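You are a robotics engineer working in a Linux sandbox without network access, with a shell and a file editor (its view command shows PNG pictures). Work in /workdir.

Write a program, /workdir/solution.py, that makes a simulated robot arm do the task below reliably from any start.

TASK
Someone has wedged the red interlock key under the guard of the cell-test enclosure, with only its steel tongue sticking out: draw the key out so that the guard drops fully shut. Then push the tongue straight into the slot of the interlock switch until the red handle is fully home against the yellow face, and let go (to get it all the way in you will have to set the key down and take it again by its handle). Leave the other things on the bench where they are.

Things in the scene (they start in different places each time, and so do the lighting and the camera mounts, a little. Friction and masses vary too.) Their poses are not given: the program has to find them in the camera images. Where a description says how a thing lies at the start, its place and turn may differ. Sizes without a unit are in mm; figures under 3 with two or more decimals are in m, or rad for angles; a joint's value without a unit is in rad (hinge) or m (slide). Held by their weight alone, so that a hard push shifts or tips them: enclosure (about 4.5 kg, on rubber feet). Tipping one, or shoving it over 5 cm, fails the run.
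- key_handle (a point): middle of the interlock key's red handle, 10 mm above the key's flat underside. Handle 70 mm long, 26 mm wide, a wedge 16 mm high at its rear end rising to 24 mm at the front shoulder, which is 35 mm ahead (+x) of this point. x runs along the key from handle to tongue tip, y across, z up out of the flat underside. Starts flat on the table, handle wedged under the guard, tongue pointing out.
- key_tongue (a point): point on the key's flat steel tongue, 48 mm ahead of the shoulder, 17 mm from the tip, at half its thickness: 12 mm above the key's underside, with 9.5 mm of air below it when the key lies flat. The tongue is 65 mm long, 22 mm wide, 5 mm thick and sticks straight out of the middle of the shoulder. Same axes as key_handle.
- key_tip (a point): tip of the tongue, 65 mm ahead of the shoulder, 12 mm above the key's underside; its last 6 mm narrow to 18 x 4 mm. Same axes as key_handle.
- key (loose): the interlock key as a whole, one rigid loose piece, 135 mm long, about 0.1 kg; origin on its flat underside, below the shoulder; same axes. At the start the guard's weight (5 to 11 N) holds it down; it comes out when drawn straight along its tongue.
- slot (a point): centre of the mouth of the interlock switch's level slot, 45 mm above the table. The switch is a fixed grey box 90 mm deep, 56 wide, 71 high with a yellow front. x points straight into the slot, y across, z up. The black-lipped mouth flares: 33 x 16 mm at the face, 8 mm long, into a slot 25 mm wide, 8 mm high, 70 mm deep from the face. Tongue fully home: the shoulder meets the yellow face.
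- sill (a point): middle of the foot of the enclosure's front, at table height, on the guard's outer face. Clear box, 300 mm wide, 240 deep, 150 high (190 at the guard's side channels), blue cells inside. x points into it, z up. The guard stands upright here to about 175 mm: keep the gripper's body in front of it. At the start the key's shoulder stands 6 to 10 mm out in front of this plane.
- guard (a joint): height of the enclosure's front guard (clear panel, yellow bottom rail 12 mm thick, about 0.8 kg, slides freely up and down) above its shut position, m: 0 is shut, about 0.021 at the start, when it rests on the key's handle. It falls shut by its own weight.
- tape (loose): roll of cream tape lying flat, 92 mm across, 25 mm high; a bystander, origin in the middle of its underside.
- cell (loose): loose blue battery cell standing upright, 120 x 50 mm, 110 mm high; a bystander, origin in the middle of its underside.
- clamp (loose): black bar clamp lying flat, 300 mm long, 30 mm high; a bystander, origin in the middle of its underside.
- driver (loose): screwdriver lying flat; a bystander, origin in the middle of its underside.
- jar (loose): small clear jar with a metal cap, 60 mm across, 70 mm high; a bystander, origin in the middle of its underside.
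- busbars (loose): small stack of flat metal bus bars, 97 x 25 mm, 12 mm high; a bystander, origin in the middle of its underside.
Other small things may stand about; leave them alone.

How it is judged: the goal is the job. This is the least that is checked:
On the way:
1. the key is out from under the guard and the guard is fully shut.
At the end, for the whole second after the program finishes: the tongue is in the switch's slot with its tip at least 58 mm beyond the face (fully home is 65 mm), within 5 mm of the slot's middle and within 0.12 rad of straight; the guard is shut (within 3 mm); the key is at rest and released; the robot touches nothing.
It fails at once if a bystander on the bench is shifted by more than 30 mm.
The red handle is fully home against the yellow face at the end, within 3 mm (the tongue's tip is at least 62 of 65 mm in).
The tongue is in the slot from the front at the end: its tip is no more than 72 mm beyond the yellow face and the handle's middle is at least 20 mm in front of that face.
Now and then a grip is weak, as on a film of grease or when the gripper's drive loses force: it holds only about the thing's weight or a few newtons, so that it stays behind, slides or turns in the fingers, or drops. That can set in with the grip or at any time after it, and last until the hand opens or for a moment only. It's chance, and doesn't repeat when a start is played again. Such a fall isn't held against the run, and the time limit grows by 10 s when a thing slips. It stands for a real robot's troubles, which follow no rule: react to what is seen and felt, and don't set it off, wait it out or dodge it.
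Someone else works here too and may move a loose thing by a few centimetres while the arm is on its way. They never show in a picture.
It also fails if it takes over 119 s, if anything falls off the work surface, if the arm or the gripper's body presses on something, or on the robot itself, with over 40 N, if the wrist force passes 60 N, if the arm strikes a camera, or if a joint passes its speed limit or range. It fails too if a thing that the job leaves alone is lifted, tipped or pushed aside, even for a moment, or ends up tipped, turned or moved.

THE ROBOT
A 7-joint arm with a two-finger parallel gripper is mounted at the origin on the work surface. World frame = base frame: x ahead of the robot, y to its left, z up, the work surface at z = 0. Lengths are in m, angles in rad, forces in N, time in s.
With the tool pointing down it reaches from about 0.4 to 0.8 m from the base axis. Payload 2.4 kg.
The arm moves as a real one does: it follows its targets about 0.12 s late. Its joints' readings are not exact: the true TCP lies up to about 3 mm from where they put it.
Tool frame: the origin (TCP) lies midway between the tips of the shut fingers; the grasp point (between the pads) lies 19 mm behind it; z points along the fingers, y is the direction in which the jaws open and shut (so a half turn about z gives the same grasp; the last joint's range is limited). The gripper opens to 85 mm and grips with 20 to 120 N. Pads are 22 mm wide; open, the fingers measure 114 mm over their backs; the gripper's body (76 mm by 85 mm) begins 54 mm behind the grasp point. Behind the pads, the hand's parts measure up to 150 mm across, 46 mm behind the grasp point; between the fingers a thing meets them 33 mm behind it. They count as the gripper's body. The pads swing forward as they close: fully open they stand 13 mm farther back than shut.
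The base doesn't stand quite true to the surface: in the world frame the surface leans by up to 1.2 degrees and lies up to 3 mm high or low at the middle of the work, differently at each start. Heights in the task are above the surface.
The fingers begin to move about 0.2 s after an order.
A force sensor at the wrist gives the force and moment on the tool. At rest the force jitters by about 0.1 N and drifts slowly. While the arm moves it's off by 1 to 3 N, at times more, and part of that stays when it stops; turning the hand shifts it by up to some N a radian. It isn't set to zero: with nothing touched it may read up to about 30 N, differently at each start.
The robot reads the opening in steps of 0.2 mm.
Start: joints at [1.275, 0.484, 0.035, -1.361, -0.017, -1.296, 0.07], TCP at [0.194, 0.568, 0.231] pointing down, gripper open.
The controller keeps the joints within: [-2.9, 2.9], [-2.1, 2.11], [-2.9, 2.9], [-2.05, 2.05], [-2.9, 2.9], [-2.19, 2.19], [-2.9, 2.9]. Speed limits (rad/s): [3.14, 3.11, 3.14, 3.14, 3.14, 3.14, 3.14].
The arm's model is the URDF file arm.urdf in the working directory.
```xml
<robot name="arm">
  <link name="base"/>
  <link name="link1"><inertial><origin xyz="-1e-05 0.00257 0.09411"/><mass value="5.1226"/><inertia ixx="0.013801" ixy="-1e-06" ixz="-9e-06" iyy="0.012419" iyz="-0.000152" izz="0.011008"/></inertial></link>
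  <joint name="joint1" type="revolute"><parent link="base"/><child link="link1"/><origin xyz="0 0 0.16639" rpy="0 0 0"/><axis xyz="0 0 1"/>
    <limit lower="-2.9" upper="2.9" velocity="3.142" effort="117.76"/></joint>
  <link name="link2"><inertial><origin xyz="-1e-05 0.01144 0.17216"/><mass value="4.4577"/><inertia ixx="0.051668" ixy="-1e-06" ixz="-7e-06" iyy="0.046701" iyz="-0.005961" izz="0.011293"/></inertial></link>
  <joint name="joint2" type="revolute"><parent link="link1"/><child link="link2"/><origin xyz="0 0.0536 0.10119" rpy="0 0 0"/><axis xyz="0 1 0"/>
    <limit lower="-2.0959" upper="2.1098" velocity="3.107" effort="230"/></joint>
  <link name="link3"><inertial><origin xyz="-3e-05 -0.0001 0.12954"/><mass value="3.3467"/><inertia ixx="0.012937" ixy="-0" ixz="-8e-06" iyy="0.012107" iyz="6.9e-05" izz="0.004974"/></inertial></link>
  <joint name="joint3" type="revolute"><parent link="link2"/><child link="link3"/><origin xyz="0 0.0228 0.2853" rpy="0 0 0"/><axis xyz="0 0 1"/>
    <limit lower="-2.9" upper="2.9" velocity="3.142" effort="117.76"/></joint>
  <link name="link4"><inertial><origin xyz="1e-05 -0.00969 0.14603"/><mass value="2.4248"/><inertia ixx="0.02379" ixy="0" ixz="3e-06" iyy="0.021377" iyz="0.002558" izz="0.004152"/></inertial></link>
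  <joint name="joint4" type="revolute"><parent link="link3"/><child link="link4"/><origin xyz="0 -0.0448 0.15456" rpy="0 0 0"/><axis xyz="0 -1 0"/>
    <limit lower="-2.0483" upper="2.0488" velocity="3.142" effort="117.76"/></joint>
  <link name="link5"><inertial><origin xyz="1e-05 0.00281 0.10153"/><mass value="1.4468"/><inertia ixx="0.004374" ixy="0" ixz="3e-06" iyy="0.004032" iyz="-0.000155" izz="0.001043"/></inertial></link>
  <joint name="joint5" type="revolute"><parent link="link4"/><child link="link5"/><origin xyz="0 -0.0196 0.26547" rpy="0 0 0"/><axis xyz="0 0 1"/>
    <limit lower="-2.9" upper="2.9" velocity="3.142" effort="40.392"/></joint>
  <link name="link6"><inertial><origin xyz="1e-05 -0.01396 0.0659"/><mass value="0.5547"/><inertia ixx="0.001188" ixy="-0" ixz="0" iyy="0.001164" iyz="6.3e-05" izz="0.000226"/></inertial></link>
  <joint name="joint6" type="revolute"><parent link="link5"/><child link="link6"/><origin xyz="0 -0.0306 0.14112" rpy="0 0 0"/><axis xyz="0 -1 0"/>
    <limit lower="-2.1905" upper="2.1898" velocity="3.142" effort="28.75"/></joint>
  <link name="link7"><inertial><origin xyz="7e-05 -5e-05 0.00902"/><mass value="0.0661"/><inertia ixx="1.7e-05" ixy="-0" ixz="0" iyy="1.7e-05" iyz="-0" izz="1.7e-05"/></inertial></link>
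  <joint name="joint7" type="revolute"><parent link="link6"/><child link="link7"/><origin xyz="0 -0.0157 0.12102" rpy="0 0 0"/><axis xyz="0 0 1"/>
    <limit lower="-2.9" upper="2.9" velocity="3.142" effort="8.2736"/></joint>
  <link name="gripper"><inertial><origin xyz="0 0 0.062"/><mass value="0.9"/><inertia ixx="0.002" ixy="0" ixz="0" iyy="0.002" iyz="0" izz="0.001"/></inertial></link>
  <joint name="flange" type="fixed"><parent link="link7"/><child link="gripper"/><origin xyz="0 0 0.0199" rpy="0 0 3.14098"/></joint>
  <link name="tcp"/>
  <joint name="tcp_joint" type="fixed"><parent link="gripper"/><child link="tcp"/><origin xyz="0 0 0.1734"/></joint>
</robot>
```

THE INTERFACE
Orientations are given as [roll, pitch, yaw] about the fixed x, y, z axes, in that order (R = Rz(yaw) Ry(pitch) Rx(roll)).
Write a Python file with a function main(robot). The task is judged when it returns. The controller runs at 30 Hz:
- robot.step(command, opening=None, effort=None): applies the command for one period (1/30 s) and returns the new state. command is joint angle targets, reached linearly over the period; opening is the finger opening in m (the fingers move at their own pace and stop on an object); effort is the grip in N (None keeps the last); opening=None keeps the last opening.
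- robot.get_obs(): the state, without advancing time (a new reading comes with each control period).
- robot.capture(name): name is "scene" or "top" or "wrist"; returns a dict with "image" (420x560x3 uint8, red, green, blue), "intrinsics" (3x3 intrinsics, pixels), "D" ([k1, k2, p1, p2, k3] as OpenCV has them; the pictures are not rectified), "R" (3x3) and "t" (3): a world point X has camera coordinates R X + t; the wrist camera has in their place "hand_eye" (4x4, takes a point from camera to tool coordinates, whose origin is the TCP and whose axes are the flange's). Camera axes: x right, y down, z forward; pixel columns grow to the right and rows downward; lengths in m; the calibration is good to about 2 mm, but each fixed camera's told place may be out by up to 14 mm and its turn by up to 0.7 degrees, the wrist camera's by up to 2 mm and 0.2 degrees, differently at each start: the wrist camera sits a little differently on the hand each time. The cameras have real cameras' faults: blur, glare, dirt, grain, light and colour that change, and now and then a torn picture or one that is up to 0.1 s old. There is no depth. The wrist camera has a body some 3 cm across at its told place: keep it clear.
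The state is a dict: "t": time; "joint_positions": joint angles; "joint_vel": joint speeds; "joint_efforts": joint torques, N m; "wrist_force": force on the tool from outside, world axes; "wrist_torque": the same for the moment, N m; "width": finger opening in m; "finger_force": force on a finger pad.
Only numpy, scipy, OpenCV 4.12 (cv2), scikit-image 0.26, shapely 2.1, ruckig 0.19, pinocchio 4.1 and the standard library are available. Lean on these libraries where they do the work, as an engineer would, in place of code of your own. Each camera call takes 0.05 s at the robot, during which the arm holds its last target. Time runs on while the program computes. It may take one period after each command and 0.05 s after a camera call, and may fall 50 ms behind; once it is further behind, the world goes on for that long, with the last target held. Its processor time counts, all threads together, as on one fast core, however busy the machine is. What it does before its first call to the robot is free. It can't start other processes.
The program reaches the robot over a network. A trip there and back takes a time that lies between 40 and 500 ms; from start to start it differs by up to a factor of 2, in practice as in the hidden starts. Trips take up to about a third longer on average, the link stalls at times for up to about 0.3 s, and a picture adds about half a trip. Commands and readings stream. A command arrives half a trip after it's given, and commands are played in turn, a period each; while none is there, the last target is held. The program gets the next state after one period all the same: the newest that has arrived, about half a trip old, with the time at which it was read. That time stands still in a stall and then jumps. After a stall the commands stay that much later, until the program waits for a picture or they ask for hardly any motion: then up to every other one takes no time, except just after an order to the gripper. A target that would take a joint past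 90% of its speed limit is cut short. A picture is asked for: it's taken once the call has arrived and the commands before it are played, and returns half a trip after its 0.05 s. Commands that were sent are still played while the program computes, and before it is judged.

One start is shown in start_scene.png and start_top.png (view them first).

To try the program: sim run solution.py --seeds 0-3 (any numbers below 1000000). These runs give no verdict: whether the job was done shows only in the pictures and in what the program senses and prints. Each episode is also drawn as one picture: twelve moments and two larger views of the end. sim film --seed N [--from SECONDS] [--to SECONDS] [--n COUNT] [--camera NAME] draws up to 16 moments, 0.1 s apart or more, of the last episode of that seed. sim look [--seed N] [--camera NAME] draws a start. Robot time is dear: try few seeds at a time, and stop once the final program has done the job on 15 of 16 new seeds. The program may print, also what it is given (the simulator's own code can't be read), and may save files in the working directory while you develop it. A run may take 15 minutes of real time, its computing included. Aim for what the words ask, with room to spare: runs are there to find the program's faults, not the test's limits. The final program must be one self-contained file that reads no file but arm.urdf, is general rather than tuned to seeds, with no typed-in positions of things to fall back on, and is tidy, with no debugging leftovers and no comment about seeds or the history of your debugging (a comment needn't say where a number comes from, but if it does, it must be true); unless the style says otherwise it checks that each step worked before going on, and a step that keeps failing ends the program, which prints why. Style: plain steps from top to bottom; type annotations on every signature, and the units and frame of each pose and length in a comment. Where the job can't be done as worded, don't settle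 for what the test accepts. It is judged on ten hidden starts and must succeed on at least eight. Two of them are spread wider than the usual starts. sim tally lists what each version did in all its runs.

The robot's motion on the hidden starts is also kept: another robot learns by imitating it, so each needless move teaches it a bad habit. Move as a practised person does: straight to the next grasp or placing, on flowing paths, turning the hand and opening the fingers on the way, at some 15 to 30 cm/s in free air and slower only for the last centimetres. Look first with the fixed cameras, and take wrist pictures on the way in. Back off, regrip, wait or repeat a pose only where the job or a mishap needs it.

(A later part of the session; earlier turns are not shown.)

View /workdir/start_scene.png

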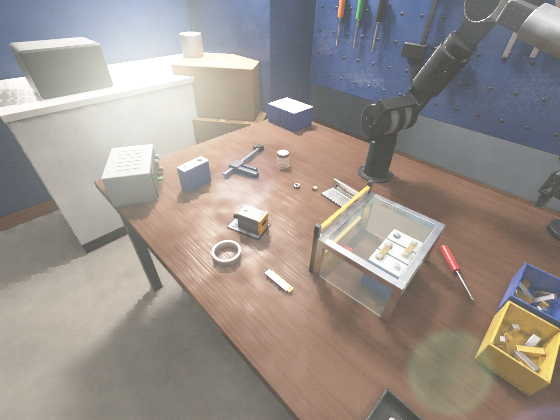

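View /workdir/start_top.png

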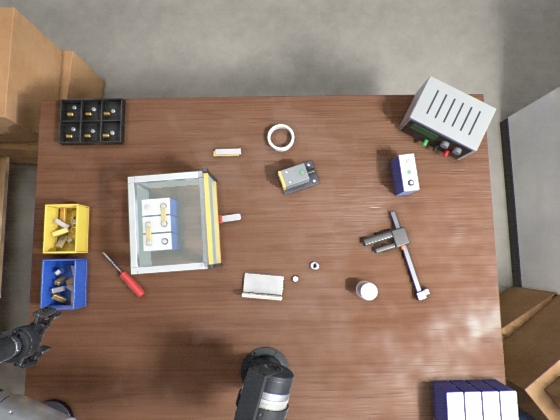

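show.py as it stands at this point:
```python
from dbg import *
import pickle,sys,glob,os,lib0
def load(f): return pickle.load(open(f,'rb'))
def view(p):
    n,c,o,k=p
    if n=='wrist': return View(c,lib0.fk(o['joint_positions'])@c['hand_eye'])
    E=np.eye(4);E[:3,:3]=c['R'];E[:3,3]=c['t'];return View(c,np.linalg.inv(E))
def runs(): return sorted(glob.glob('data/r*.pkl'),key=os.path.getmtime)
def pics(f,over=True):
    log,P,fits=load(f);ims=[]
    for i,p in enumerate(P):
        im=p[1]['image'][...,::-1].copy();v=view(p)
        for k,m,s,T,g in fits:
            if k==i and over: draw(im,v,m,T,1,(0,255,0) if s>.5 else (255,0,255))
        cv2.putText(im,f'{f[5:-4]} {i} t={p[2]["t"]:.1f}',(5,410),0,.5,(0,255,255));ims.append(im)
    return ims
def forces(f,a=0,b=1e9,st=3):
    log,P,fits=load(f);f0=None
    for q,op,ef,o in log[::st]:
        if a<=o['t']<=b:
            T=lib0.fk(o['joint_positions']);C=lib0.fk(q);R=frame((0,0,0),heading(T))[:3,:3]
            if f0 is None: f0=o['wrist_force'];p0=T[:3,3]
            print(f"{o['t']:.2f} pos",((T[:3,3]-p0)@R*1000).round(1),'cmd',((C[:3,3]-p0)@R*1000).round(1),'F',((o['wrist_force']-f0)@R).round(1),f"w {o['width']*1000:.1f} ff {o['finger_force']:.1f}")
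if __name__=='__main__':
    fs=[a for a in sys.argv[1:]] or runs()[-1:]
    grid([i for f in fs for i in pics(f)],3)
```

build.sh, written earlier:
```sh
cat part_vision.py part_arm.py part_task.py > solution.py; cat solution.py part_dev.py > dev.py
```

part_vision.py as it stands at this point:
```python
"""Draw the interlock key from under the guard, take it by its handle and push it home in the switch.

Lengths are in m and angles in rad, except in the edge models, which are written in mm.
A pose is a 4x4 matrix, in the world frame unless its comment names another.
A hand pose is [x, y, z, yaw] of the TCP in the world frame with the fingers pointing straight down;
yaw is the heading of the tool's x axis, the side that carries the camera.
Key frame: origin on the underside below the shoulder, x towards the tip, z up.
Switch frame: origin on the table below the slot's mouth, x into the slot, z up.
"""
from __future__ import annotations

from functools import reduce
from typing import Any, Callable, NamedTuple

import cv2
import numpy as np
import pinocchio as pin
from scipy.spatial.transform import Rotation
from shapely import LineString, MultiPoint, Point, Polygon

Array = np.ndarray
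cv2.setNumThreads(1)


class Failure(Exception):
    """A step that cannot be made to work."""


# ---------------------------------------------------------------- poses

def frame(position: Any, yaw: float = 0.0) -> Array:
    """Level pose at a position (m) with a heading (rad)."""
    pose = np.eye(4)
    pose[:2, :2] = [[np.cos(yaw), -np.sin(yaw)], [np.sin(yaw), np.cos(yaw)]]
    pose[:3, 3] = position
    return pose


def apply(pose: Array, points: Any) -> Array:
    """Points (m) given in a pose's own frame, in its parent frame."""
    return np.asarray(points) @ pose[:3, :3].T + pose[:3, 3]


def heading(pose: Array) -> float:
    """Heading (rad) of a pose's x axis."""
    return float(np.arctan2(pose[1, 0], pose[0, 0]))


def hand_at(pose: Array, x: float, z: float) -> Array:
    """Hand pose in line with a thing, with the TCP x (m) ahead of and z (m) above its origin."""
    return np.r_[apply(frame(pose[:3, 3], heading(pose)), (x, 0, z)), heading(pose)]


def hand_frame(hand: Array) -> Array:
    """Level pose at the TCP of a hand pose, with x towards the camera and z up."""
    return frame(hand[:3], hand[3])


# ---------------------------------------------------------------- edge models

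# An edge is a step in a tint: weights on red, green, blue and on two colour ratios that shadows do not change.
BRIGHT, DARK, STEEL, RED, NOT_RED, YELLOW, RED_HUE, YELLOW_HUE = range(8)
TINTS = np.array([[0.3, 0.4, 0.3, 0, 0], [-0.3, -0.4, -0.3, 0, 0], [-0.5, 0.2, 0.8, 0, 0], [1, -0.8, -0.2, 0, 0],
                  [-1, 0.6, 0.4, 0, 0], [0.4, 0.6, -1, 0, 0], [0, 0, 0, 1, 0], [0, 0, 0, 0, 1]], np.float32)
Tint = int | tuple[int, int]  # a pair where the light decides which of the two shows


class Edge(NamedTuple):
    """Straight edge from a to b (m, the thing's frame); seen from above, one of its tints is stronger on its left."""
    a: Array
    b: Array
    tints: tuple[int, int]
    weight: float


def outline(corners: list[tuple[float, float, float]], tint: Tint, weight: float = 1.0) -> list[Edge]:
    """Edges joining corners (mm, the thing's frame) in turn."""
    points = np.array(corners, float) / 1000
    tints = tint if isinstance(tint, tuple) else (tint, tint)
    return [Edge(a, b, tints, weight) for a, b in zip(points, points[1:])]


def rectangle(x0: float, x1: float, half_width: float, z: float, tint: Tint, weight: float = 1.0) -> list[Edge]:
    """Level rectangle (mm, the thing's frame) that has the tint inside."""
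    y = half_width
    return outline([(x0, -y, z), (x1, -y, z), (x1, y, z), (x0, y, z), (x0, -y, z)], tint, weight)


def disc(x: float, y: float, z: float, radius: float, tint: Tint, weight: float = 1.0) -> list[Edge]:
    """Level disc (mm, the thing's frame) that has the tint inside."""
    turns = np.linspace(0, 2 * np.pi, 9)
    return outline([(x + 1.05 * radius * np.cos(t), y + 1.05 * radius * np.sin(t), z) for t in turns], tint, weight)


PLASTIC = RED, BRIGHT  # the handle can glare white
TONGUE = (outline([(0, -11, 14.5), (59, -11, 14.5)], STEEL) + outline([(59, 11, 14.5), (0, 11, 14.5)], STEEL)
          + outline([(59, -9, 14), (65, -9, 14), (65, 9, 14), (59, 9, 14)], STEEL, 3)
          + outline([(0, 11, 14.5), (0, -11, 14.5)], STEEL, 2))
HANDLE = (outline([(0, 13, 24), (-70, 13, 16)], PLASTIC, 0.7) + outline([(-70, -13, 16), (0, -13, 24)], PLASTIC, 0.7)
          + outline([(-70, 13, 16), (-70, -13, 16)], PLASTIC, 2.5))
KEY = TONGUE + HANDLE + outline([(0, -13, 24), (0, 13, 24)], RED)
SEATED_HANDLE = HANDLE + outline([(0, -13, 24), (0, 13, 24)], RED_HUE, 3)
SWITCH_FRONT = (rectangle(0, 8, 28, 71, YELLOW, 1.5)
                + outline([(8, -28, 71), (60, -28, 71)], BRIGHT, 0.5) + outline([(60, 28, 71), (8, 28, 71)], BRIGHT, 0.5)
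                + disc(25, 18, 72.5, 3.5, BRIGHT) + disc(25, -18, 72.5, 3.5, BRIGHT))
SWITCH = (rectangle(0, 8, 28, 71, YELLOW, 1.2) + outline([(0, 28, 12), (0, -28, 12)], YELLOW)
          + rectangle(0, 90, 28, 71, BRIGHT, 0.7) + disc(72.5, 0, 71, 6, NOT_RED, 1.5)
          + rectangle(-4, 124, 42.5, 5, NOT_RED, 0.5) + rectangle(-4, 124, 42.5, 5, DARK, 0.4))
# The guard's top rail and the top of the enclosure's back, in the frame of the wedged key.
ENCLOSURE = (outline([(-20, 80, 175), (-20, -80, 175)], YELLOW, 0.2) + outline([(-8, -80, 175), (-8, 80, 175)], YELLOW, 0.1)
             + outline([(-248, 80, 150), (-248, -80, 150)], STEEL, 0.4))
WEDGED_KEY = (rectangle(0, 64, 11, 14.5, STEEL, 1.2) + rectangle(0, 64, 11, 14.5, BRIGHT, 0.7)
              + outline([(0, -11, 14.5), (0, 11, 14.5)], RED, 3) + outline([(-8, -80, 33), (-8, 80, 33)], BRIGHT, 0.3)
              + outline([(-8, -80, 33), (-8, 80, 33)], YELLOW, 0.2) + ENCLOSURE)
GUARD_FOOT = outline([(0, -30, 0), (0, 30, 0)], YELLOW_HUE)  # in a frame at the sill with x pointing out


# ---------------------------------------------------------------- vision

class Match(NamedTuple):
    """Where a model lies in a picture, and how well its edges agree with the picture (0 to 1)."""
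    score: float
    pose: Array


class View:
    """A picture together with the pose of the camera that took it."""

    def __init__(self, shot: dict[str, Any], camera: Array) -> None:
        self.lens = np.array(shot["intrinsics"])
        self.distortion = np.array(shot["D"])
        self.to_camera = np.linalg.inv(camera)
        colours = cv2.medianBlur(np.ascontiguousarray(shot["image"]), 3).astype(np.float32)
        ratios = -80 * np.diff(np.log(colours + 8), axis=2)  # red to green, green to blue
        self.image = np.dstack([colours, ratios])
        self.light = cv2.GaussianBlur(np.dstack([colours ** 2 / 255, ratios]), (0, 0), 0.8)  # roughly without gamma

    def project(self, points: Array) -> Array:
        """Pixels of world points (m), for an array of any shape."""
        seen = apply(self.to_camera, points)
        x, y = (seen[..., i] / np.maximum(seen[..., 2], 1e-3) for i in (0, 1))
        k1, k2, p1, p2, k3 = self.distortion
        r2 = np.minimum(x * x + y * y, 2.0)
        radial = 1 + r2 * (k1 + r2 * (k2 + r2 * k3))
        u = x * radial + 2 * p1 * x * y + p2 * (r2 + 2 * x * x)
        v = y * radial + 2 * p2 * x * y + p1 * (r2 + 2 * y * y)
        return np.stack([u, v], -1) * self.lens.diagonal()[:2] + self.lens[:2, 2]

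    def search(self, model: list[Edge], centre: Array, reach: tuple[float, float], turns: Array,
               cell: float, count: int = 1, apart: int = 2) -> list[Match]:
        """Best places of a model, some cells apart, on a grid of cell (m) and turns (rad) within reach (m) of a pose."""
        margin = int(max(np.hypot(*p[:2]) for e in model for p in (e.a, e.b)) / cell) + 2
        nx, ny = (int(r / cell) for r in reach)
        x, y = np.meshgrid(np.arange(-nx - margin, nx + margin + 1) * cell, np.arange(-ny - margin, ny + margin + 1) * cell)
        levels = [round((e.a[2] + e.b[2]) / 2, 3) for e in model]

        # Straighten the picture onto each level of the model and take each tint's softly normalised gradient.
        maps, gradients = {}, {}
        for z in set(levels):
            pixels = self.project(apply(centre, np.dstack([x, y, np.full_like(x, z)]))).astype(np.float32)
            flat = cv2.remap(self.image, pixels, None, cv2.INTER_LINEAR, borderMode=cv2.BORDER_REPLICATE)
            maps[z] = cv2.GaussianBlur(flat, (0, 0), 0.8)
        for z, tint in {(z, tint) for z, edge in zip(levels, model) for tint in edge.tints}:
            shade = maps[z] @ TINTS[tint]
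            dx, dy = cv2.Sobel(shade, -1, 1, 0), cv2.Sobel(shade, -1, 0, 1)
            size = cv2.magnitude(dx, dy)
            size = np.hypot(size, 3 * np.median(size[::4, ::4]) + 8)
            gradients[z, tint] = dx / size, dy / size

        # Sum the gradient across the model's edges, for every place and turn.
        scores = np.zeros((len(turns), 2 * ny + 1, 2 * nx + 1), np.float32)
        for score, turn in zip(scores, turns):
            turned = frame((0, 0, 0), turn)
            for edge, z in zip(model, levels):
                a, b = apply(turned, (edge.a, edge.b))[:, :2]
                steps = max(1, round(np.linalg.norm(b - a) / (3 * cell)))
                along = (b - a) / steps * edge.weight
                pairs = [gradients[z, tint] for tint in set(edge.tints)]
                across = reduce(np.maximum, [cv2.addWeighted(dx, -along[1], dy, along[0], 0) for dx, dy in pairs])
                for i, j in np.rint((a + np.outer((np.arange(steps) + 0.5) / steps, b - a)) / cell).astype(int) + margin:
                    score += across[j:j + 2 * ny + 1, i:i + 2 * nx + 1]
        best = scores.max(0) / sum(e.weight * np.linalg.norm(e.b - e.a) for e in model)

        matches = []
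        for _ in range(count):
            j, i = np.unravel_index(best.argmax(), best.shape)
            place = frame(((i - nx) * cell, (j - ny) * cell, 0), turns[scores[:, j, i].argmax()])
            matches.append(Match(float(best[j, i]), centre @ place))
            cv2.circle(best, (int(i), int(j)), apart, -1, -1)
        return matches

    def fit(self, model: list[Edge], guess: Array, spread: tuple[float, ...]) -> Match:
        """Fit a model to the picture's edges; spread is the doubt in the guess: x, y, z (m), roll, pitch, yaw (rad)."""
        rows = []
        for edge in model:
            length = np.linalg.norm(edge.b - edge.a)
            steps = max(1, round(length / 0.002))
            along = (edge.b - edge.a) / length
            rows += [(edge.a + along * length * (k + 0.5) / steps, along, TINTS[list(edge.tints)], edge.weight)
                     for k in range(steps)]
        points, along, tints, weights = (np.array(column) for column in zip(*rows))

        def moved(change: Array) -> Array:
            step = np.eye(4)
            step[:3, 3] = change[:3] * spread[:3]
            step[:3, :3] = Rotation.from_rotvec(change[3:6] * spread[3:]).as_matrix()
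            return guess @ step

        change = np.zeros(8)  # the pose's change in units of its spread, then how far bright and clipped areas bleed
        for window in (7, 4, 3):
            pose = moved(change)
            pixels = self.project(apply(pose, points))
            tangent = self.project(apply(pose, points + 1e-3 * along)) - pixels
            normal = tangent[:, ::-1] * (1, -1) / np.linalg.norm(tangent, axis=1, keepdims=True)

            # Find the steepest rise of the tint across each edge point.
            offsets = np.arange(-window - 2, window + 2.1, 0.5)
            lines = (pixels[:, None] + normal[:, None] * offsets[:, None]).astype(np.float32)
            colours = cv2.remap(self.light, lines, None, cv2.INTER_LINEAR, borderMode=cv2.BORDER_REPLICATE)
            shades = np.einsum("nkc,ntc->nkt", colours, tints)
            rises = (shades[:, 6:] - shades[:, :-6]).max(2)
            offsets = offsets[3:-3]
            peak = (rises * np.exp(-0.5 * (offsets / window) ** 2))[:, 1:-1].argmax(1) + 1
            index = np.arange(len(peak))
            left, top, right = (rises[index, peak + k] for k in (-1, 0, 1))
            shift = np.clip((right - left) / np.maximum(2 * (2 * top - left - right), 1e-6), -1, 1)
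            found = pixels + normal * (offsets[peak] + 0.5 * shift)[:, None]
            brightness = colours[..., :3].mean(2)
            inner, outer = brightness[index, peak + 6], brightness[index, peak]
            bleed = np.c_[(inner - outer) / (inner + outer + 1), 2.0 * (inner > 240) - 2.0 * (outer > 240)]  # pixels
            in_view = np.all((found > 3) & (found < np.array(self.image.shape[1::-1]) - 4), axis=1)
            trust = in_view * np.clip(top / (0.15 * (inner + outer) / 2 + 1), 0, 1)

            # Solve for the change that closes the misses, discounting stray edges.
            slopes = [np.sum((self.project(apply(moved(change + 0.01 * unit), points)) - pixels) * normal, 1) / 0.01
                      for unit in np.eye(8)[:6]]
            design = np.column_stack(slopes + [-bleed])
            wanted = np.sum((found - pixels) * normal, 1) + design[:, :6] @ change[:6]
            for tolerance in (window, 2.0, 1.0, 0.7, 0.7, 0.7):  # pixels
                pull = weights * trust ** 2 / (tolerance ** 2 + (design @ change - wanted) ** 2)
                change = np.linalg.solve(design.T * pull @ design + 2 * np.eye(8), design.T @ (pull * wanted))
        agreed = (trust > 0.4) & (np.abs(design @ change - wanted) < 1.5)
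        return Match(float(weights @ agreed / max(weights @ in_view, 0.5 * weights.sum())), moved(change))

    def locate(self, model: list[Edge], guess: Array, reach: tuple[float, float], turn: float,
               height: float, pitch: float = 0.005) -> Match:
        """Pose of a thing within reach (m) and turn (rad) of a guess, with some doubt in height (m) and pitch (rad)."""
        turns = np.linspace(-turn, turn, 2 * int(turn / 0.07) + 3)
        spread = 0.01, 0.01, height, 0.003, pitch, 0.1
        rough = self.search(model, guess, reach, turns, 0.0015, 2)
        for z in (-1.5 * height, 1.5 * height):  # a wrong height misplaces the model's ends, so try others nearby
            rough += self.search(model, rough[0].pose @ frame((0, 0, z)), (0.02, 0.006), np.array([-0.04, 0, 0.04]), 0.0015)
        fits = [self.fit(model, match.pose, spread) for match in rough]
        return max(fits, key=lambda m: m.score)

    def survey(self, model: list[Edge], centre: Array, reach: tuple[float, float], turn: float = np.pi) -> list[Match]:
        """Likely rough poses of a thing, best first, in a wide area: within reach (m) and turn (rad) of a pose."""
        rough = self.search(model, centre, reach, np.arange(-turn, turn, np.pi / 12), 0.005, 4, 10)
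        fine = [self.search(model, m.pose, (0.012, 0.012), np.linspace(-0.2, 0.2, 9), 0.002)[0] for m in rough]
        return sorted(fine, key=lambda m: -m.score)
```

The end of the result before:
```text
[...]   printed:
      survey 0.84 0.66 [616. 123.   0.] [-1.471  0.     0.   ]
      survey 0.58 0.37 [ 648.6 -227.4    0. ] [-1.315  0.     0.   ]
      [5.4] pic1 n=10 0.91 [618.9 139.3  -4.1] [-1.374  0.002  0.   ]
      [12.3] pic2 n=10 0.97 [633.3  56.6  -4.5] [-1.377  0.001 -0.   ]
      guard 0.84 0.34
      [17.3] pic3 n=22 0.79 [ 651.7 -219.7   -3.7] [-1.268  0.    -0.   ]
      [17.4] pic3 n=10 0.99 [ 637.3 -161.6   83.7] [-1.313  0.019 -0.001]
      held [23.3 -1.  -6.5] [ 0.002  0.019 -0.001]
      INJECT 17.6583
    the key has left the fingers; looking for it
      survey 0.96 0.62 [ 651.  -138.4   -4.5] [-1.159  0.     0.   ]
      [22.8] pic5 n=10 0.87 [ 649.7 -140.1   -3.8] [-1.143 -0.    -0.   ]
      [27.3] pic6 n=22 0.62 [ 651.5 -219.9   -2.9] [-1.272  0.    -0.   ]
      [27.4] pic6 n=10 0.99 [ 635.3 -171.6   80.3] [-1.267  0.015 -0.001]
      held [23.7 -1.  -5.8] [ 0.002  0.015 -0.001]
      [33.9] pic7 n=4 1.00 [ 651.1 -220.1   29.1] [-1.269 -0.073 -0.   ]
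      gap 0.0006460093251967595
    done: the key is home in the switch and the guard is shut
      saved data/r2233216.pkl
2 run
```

```bash
cd /workdir; cat > t9.py <<'E'
from show import *
o,d=pickle.load(open(glob.glob('data/p1*')[0],'rb'));c=d['top'][0];A=[[],[]]
x,y=np.meshgrid(np.arange(-.22,.28,.001),np.arange(.2,-.2,-.001))
for s in range(48):
    if s in (9,11,18,37): continue
    v=view(('top',dict(c,image=cv2.imread(f'looks/top_{s}.png')[...,::-1].copy()),0,0))
    for a,T in zip(A,(v.survey(WEDGED_KEY,*WORK_AREA)[0].pose,v.survey(SWITCH,*WORK_AREA,turn=2.1)[0].pose)):
        im=cv2.remap(v.image[...,:3].copy(),v.project(apply(T,np.dstack([x,y,x*0+.012]))).astype(np.float32),None,cv2.INTER_LINEAR).mean(2)
        a.append(np.abs(im-cv2.medianBlur(im.astype(np.uint8),101))>45)
ims=[]
for k,a in enumerate(A):
    im=cv2.cvtColor((np.clip(np.sum(a,0)*70,0,255)).astype(np.uint8),cv2.COLOR_GRAY2BGR);im=cv2.resize(im,None,fx=2,fy=2)
    p=lambda x,y:(int((x+220)*2),int((200-y)*2))
    for r in ([(35,43,63,-43),(35,31,150,-31),(46,43,74,-43)],[(-145,30,0,-30)])[k]: cv2.rectangle(im,p(*r[:2]),p(*r[2:]),(0,0,255),1)
    ims.append(im)
grid(ims,2)
E
python t9.py
```

View /workdir/m.png

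View /workdir/pics/film_19_101.png

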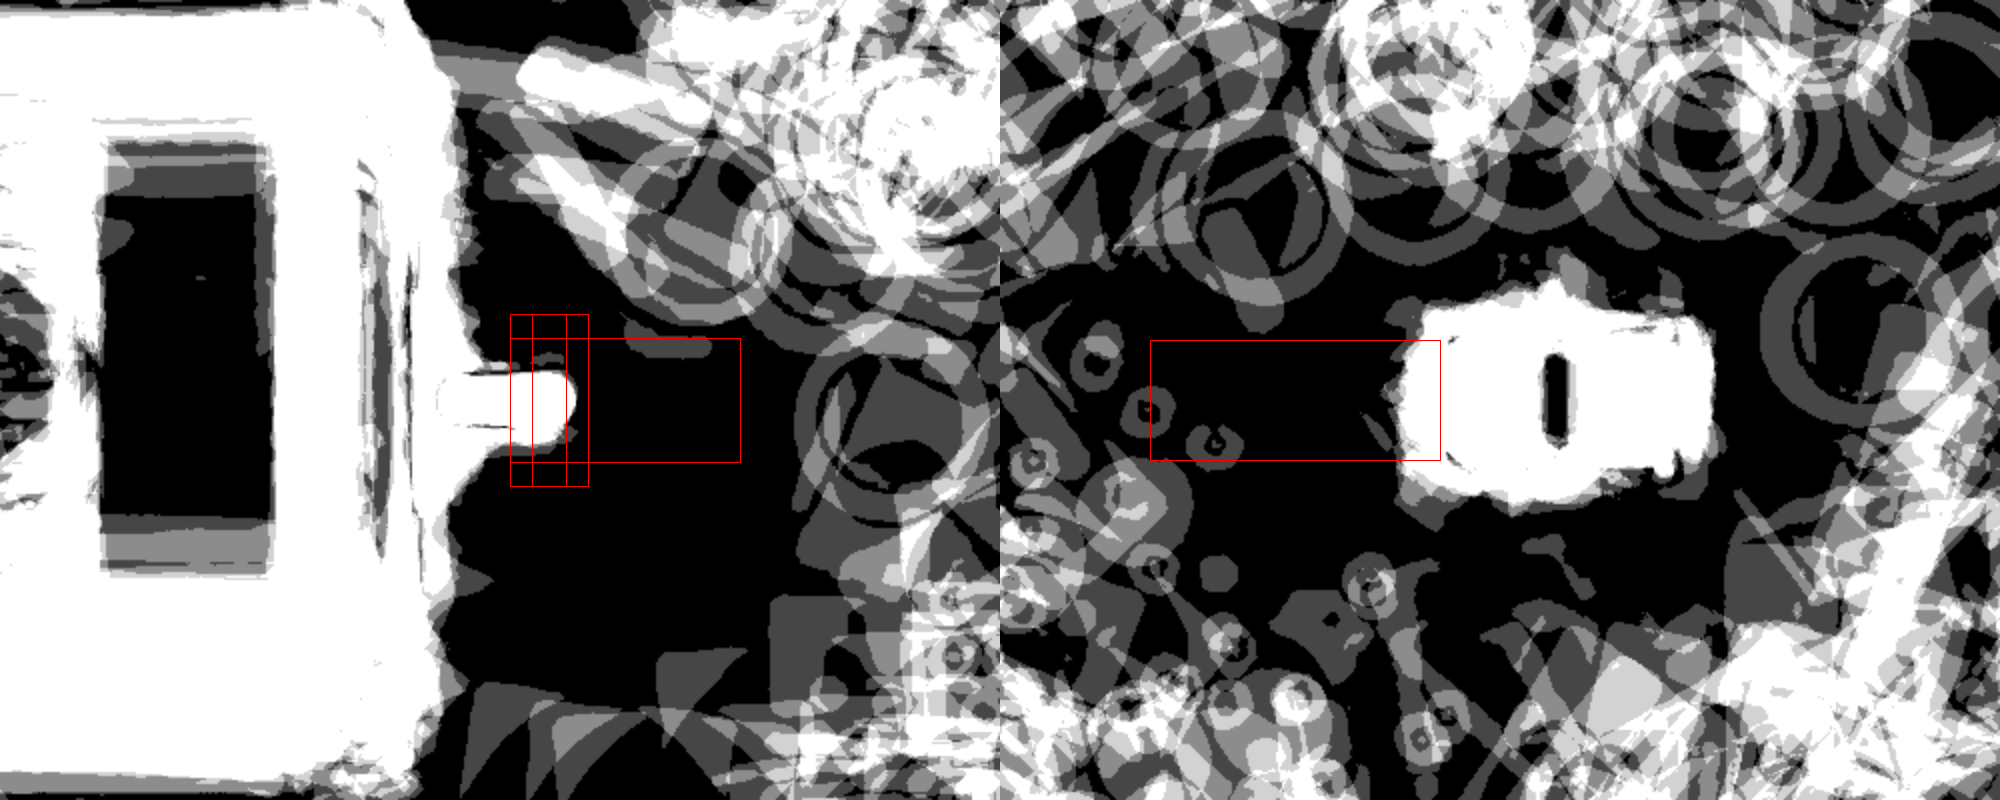

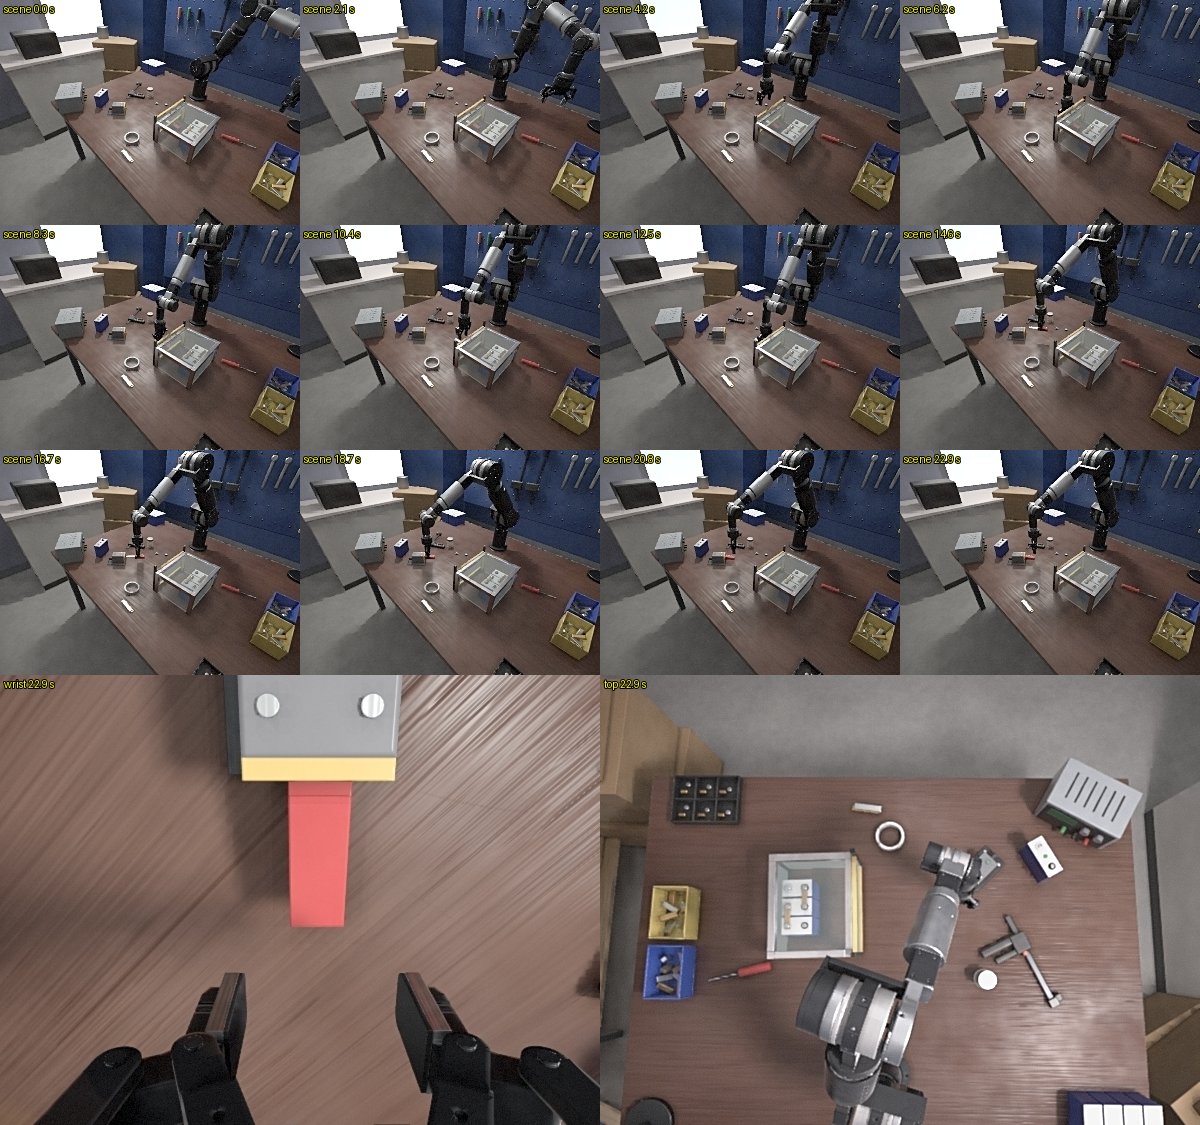

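```bash
cd /workdir; python - <<'E'
s=open('part_vision.py').read()
s=s.replace("GUARD_FOOT =","TAPE = disc(0, 0, 25, 46, STEEL, sides=16) + disc(0, 0, 25, 36, DARK, sides=16)\nBUSBARS = rectangle(-48, 48, 12.5, 12, BRIGHT)\nGUARD_FOOT =")
s=s.replace("radius: float, tint: Tint, weight: float = 1.0)","radius: float, tint: Tint, weight: float = 1.0, sides: int = 8)").replace('''    turns = np.linspace(0, 2 * np.pi, 9)
    return outline([(x + 1.05 * radius * np.cos(t), y + 1.05 * radius * np.sin(t), z) for t in turns], tint, weight)''','''    corner = radius / np.cos(np.pi / sides) ** (2 / 3)  # so that the polygon lies on the circle on average
    turns = np.linspace(0, 2 * np.pi, sides + 1)
    return outline([(x + corner * np.cos(t), y + corner * np.sin(t), z) for t in turns], tint, weight)''')
open('part_vision.py','w').write(s)
E
sh build.sh; cat > t10.py <<'E'
from show import *
o,d=pickle.load(open(glob.glob('data/p1*')[0],'rb'));c=d['top'][0];ims=[]
for s in range(48):
    im=cv2.imread(f'looks/top_{s}.png');v=view(('top',dict(c,image=im[...,::-1].copy()),0,0));k=v.survey(WEDGED_KEY,*WORK_AREA)[0].pose;txt='';big=cv2.resize(im,None,fx=3,fy=3)
    lane=footprint([k],.035,.15,.031);dm=1
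    for M,turns in ((TAPE,np.zeros(1)),(BUSBARS,np.arange(16)*np.pi/16)):
        for m in v.search(M,k@frame((.15,0,0)),(.09,.13),turns,.003,2,12):
            poly=MultiPoint(apply(m.pose,[e.a for e in M])[:,:2]).convex_hull;dd=poly.distance(lane)
            txt+=f' | {m.score:.2f} d{dd*1e3:.0f}'
            if m.score>.5: draw(big,v,M,m.pose,3);dm=min(dm,dd)
    print(s,txt)
    if dm<.03: u=(v.project(k[:3,3])*3).astype(int);cv2.putText(big,str(s),(u[0]-40,u[1]+130),0,1,(0,0,255),2);ims.append(big[u[1]-170:u[1]+150,u[0]-50:u[0]+330])
grid(ims,5)
E
python t10.py
```

View /workdir/m.png

```text
0  | 0.19 d0 | 0.17 d0 | 0.41 d40 | 0.40 d0
1  | 0.96 d8 | 0.23 d51 | 0.90 d28 | 0.53 d63
2  | 0.18 d0 | 0.17 d0 | 0.39 d0 | 0.28 d0
3  | 0.18 d0 | 0.18 d0 | 0.44 d0 | 0.33 d85
4  | 0.13 d0 | 0.12 d0 | 0.48 d0 | 0.46 d0
5  | 0.19 d48 | 0.17 d0 | 0.45 d0 | 0.43 d83
6  | 0.17 d55 | 0.14 d0 | 0.55 d0 | 0.35 d61
7  | 0.16 d34 | 0.12 d24 | 0.57 d0 | 0.40 d36
8  | 0.15 d46 | 0.14 d0 | 0.48 d0 | 0.39 d89
9  | 0.17 d0 | 0.16 d0 | 0.33 d61 | 0.30 d0
10  | 0.14 d0 | 0.12 d53 | 0.55 d0 | 0.35 d40
11  | 0.12 d73 | 0.09 d38 | 0.39 d0 | 0.22 d19
12  | 0.19 d39 | 0.15 d0 | 0.48 d0 | 0.40 d64
13  | 0.19 d0 | 0.19 d69 | 0.58 d73 | 0.45 d0
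14  | 0.98 d78 | 0.21 d42 | 0.91 d64 | 0.54 d61
15  | 0.36 d36 | 0.29 d27 | 0.61 d25 | 0.57 d46
16  | 0.15 d30 | 0.14 d0 | 0.57 d0 | 0.35 d8
17  | 0.23 d0 | 0.18 d30 | 0.40 d0 | 0.31 d0
18  | 0.14 d0 | 0.13 d46 | 0.41 d0 | 0.37 d43
19  | 0.17 d54 | 0.13 d0 | 0.49 d68 | 0.45 d0
20  | 0.15 d48 | 0.13 d0 | 0.44 d0 | 0.34 d67
21  | 0.14 d0 | 0.10 d22 | 0.53 d0 | 0.37 d52
22  | 0.26 d45 | 0.18 d0 | 0.66 d10 | 0.55 d0
23  | 0.15 d70 | 0.13 d0 | 0.44 d0 | 0.40 d49
24  | 0.16 d0 | 0.16 d39 | 0.45 d0 | 0.37 d72
25  | 0.98 d63 | 0.20 d0 | 0.49 d0 | 0.44 d93
26  | 0.12 d0 | 0.12 d0 | 0.45 d0 | 0.29 d16
27  | 0.17 d65 | 0.15 d51 | 0.45 d77 | 0.41 d19
28  | 0.14 d0 | 0.14 d0 | 0.50 d0 | 0.35 d0
29  | 0.99 d71 | 0.27 d30 | 0.95 d20 | 0.60 d37
30  | 0.40 d62 | 0.23 d85 | 0.65 d55 | 0.47 d18
31  | 0.14 d0 | 0.14 d0 | 0.45 d0 | 0.35 d41
32  | 0.23 d0 | 0.18 d0 | 0.45 d0 | 0.34 d70
33  | 0.13 d20 | 0.13 d0 | 0.51 d0 | 0.44 d0
34  | 0.18 d38 | 0.13 d39 | 0.50 d0 | 0.42 d73
35  | 0.36 d20 | 0.23 d43 | 0.60 d44 | 0.60 d68
36  | 0.14 d0 | 0.13 d0 | 0.47 d76 | 0.47 d0
37  | 0.20 d0 | 0.17 d0 | 0.45 d0 | 0.31 d7
38  | 0.98 d3 | 0.23 d0 | 0.52 d0 | 0.39 d7
39  | 0.17 d82 | 0.11 d0 | 0.58 d0 | 0.39 d0
40  | 0.18 d36 | 0.18 d61 | 0.49 d0 | 0.48 d86
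41  | 0.24 d61 | 0.17 d0 | 0.47 d0 | 0.46 d49
42  | 0.88 d82 | 0.24 d47 | 0.94 d49 | 0.52 d25
43  | 0.98 d28 | 0.18 d0 | 0.95 d13 | 0.50 d0
44  | 0.16 d0 | 0.15 d0 | 0.36 d0 | 0.29 d49
45  | 0.17 d0 | 0.14 d83 | 0.44 d0 | 0.36 d114
46  | 0.19 d27 | 0.16 d0 | 0.86 d77 | 0.51 d84
47  | 0.17 d0 | 0.16 d0 | 0.48 d0 | 0.32 d64
```

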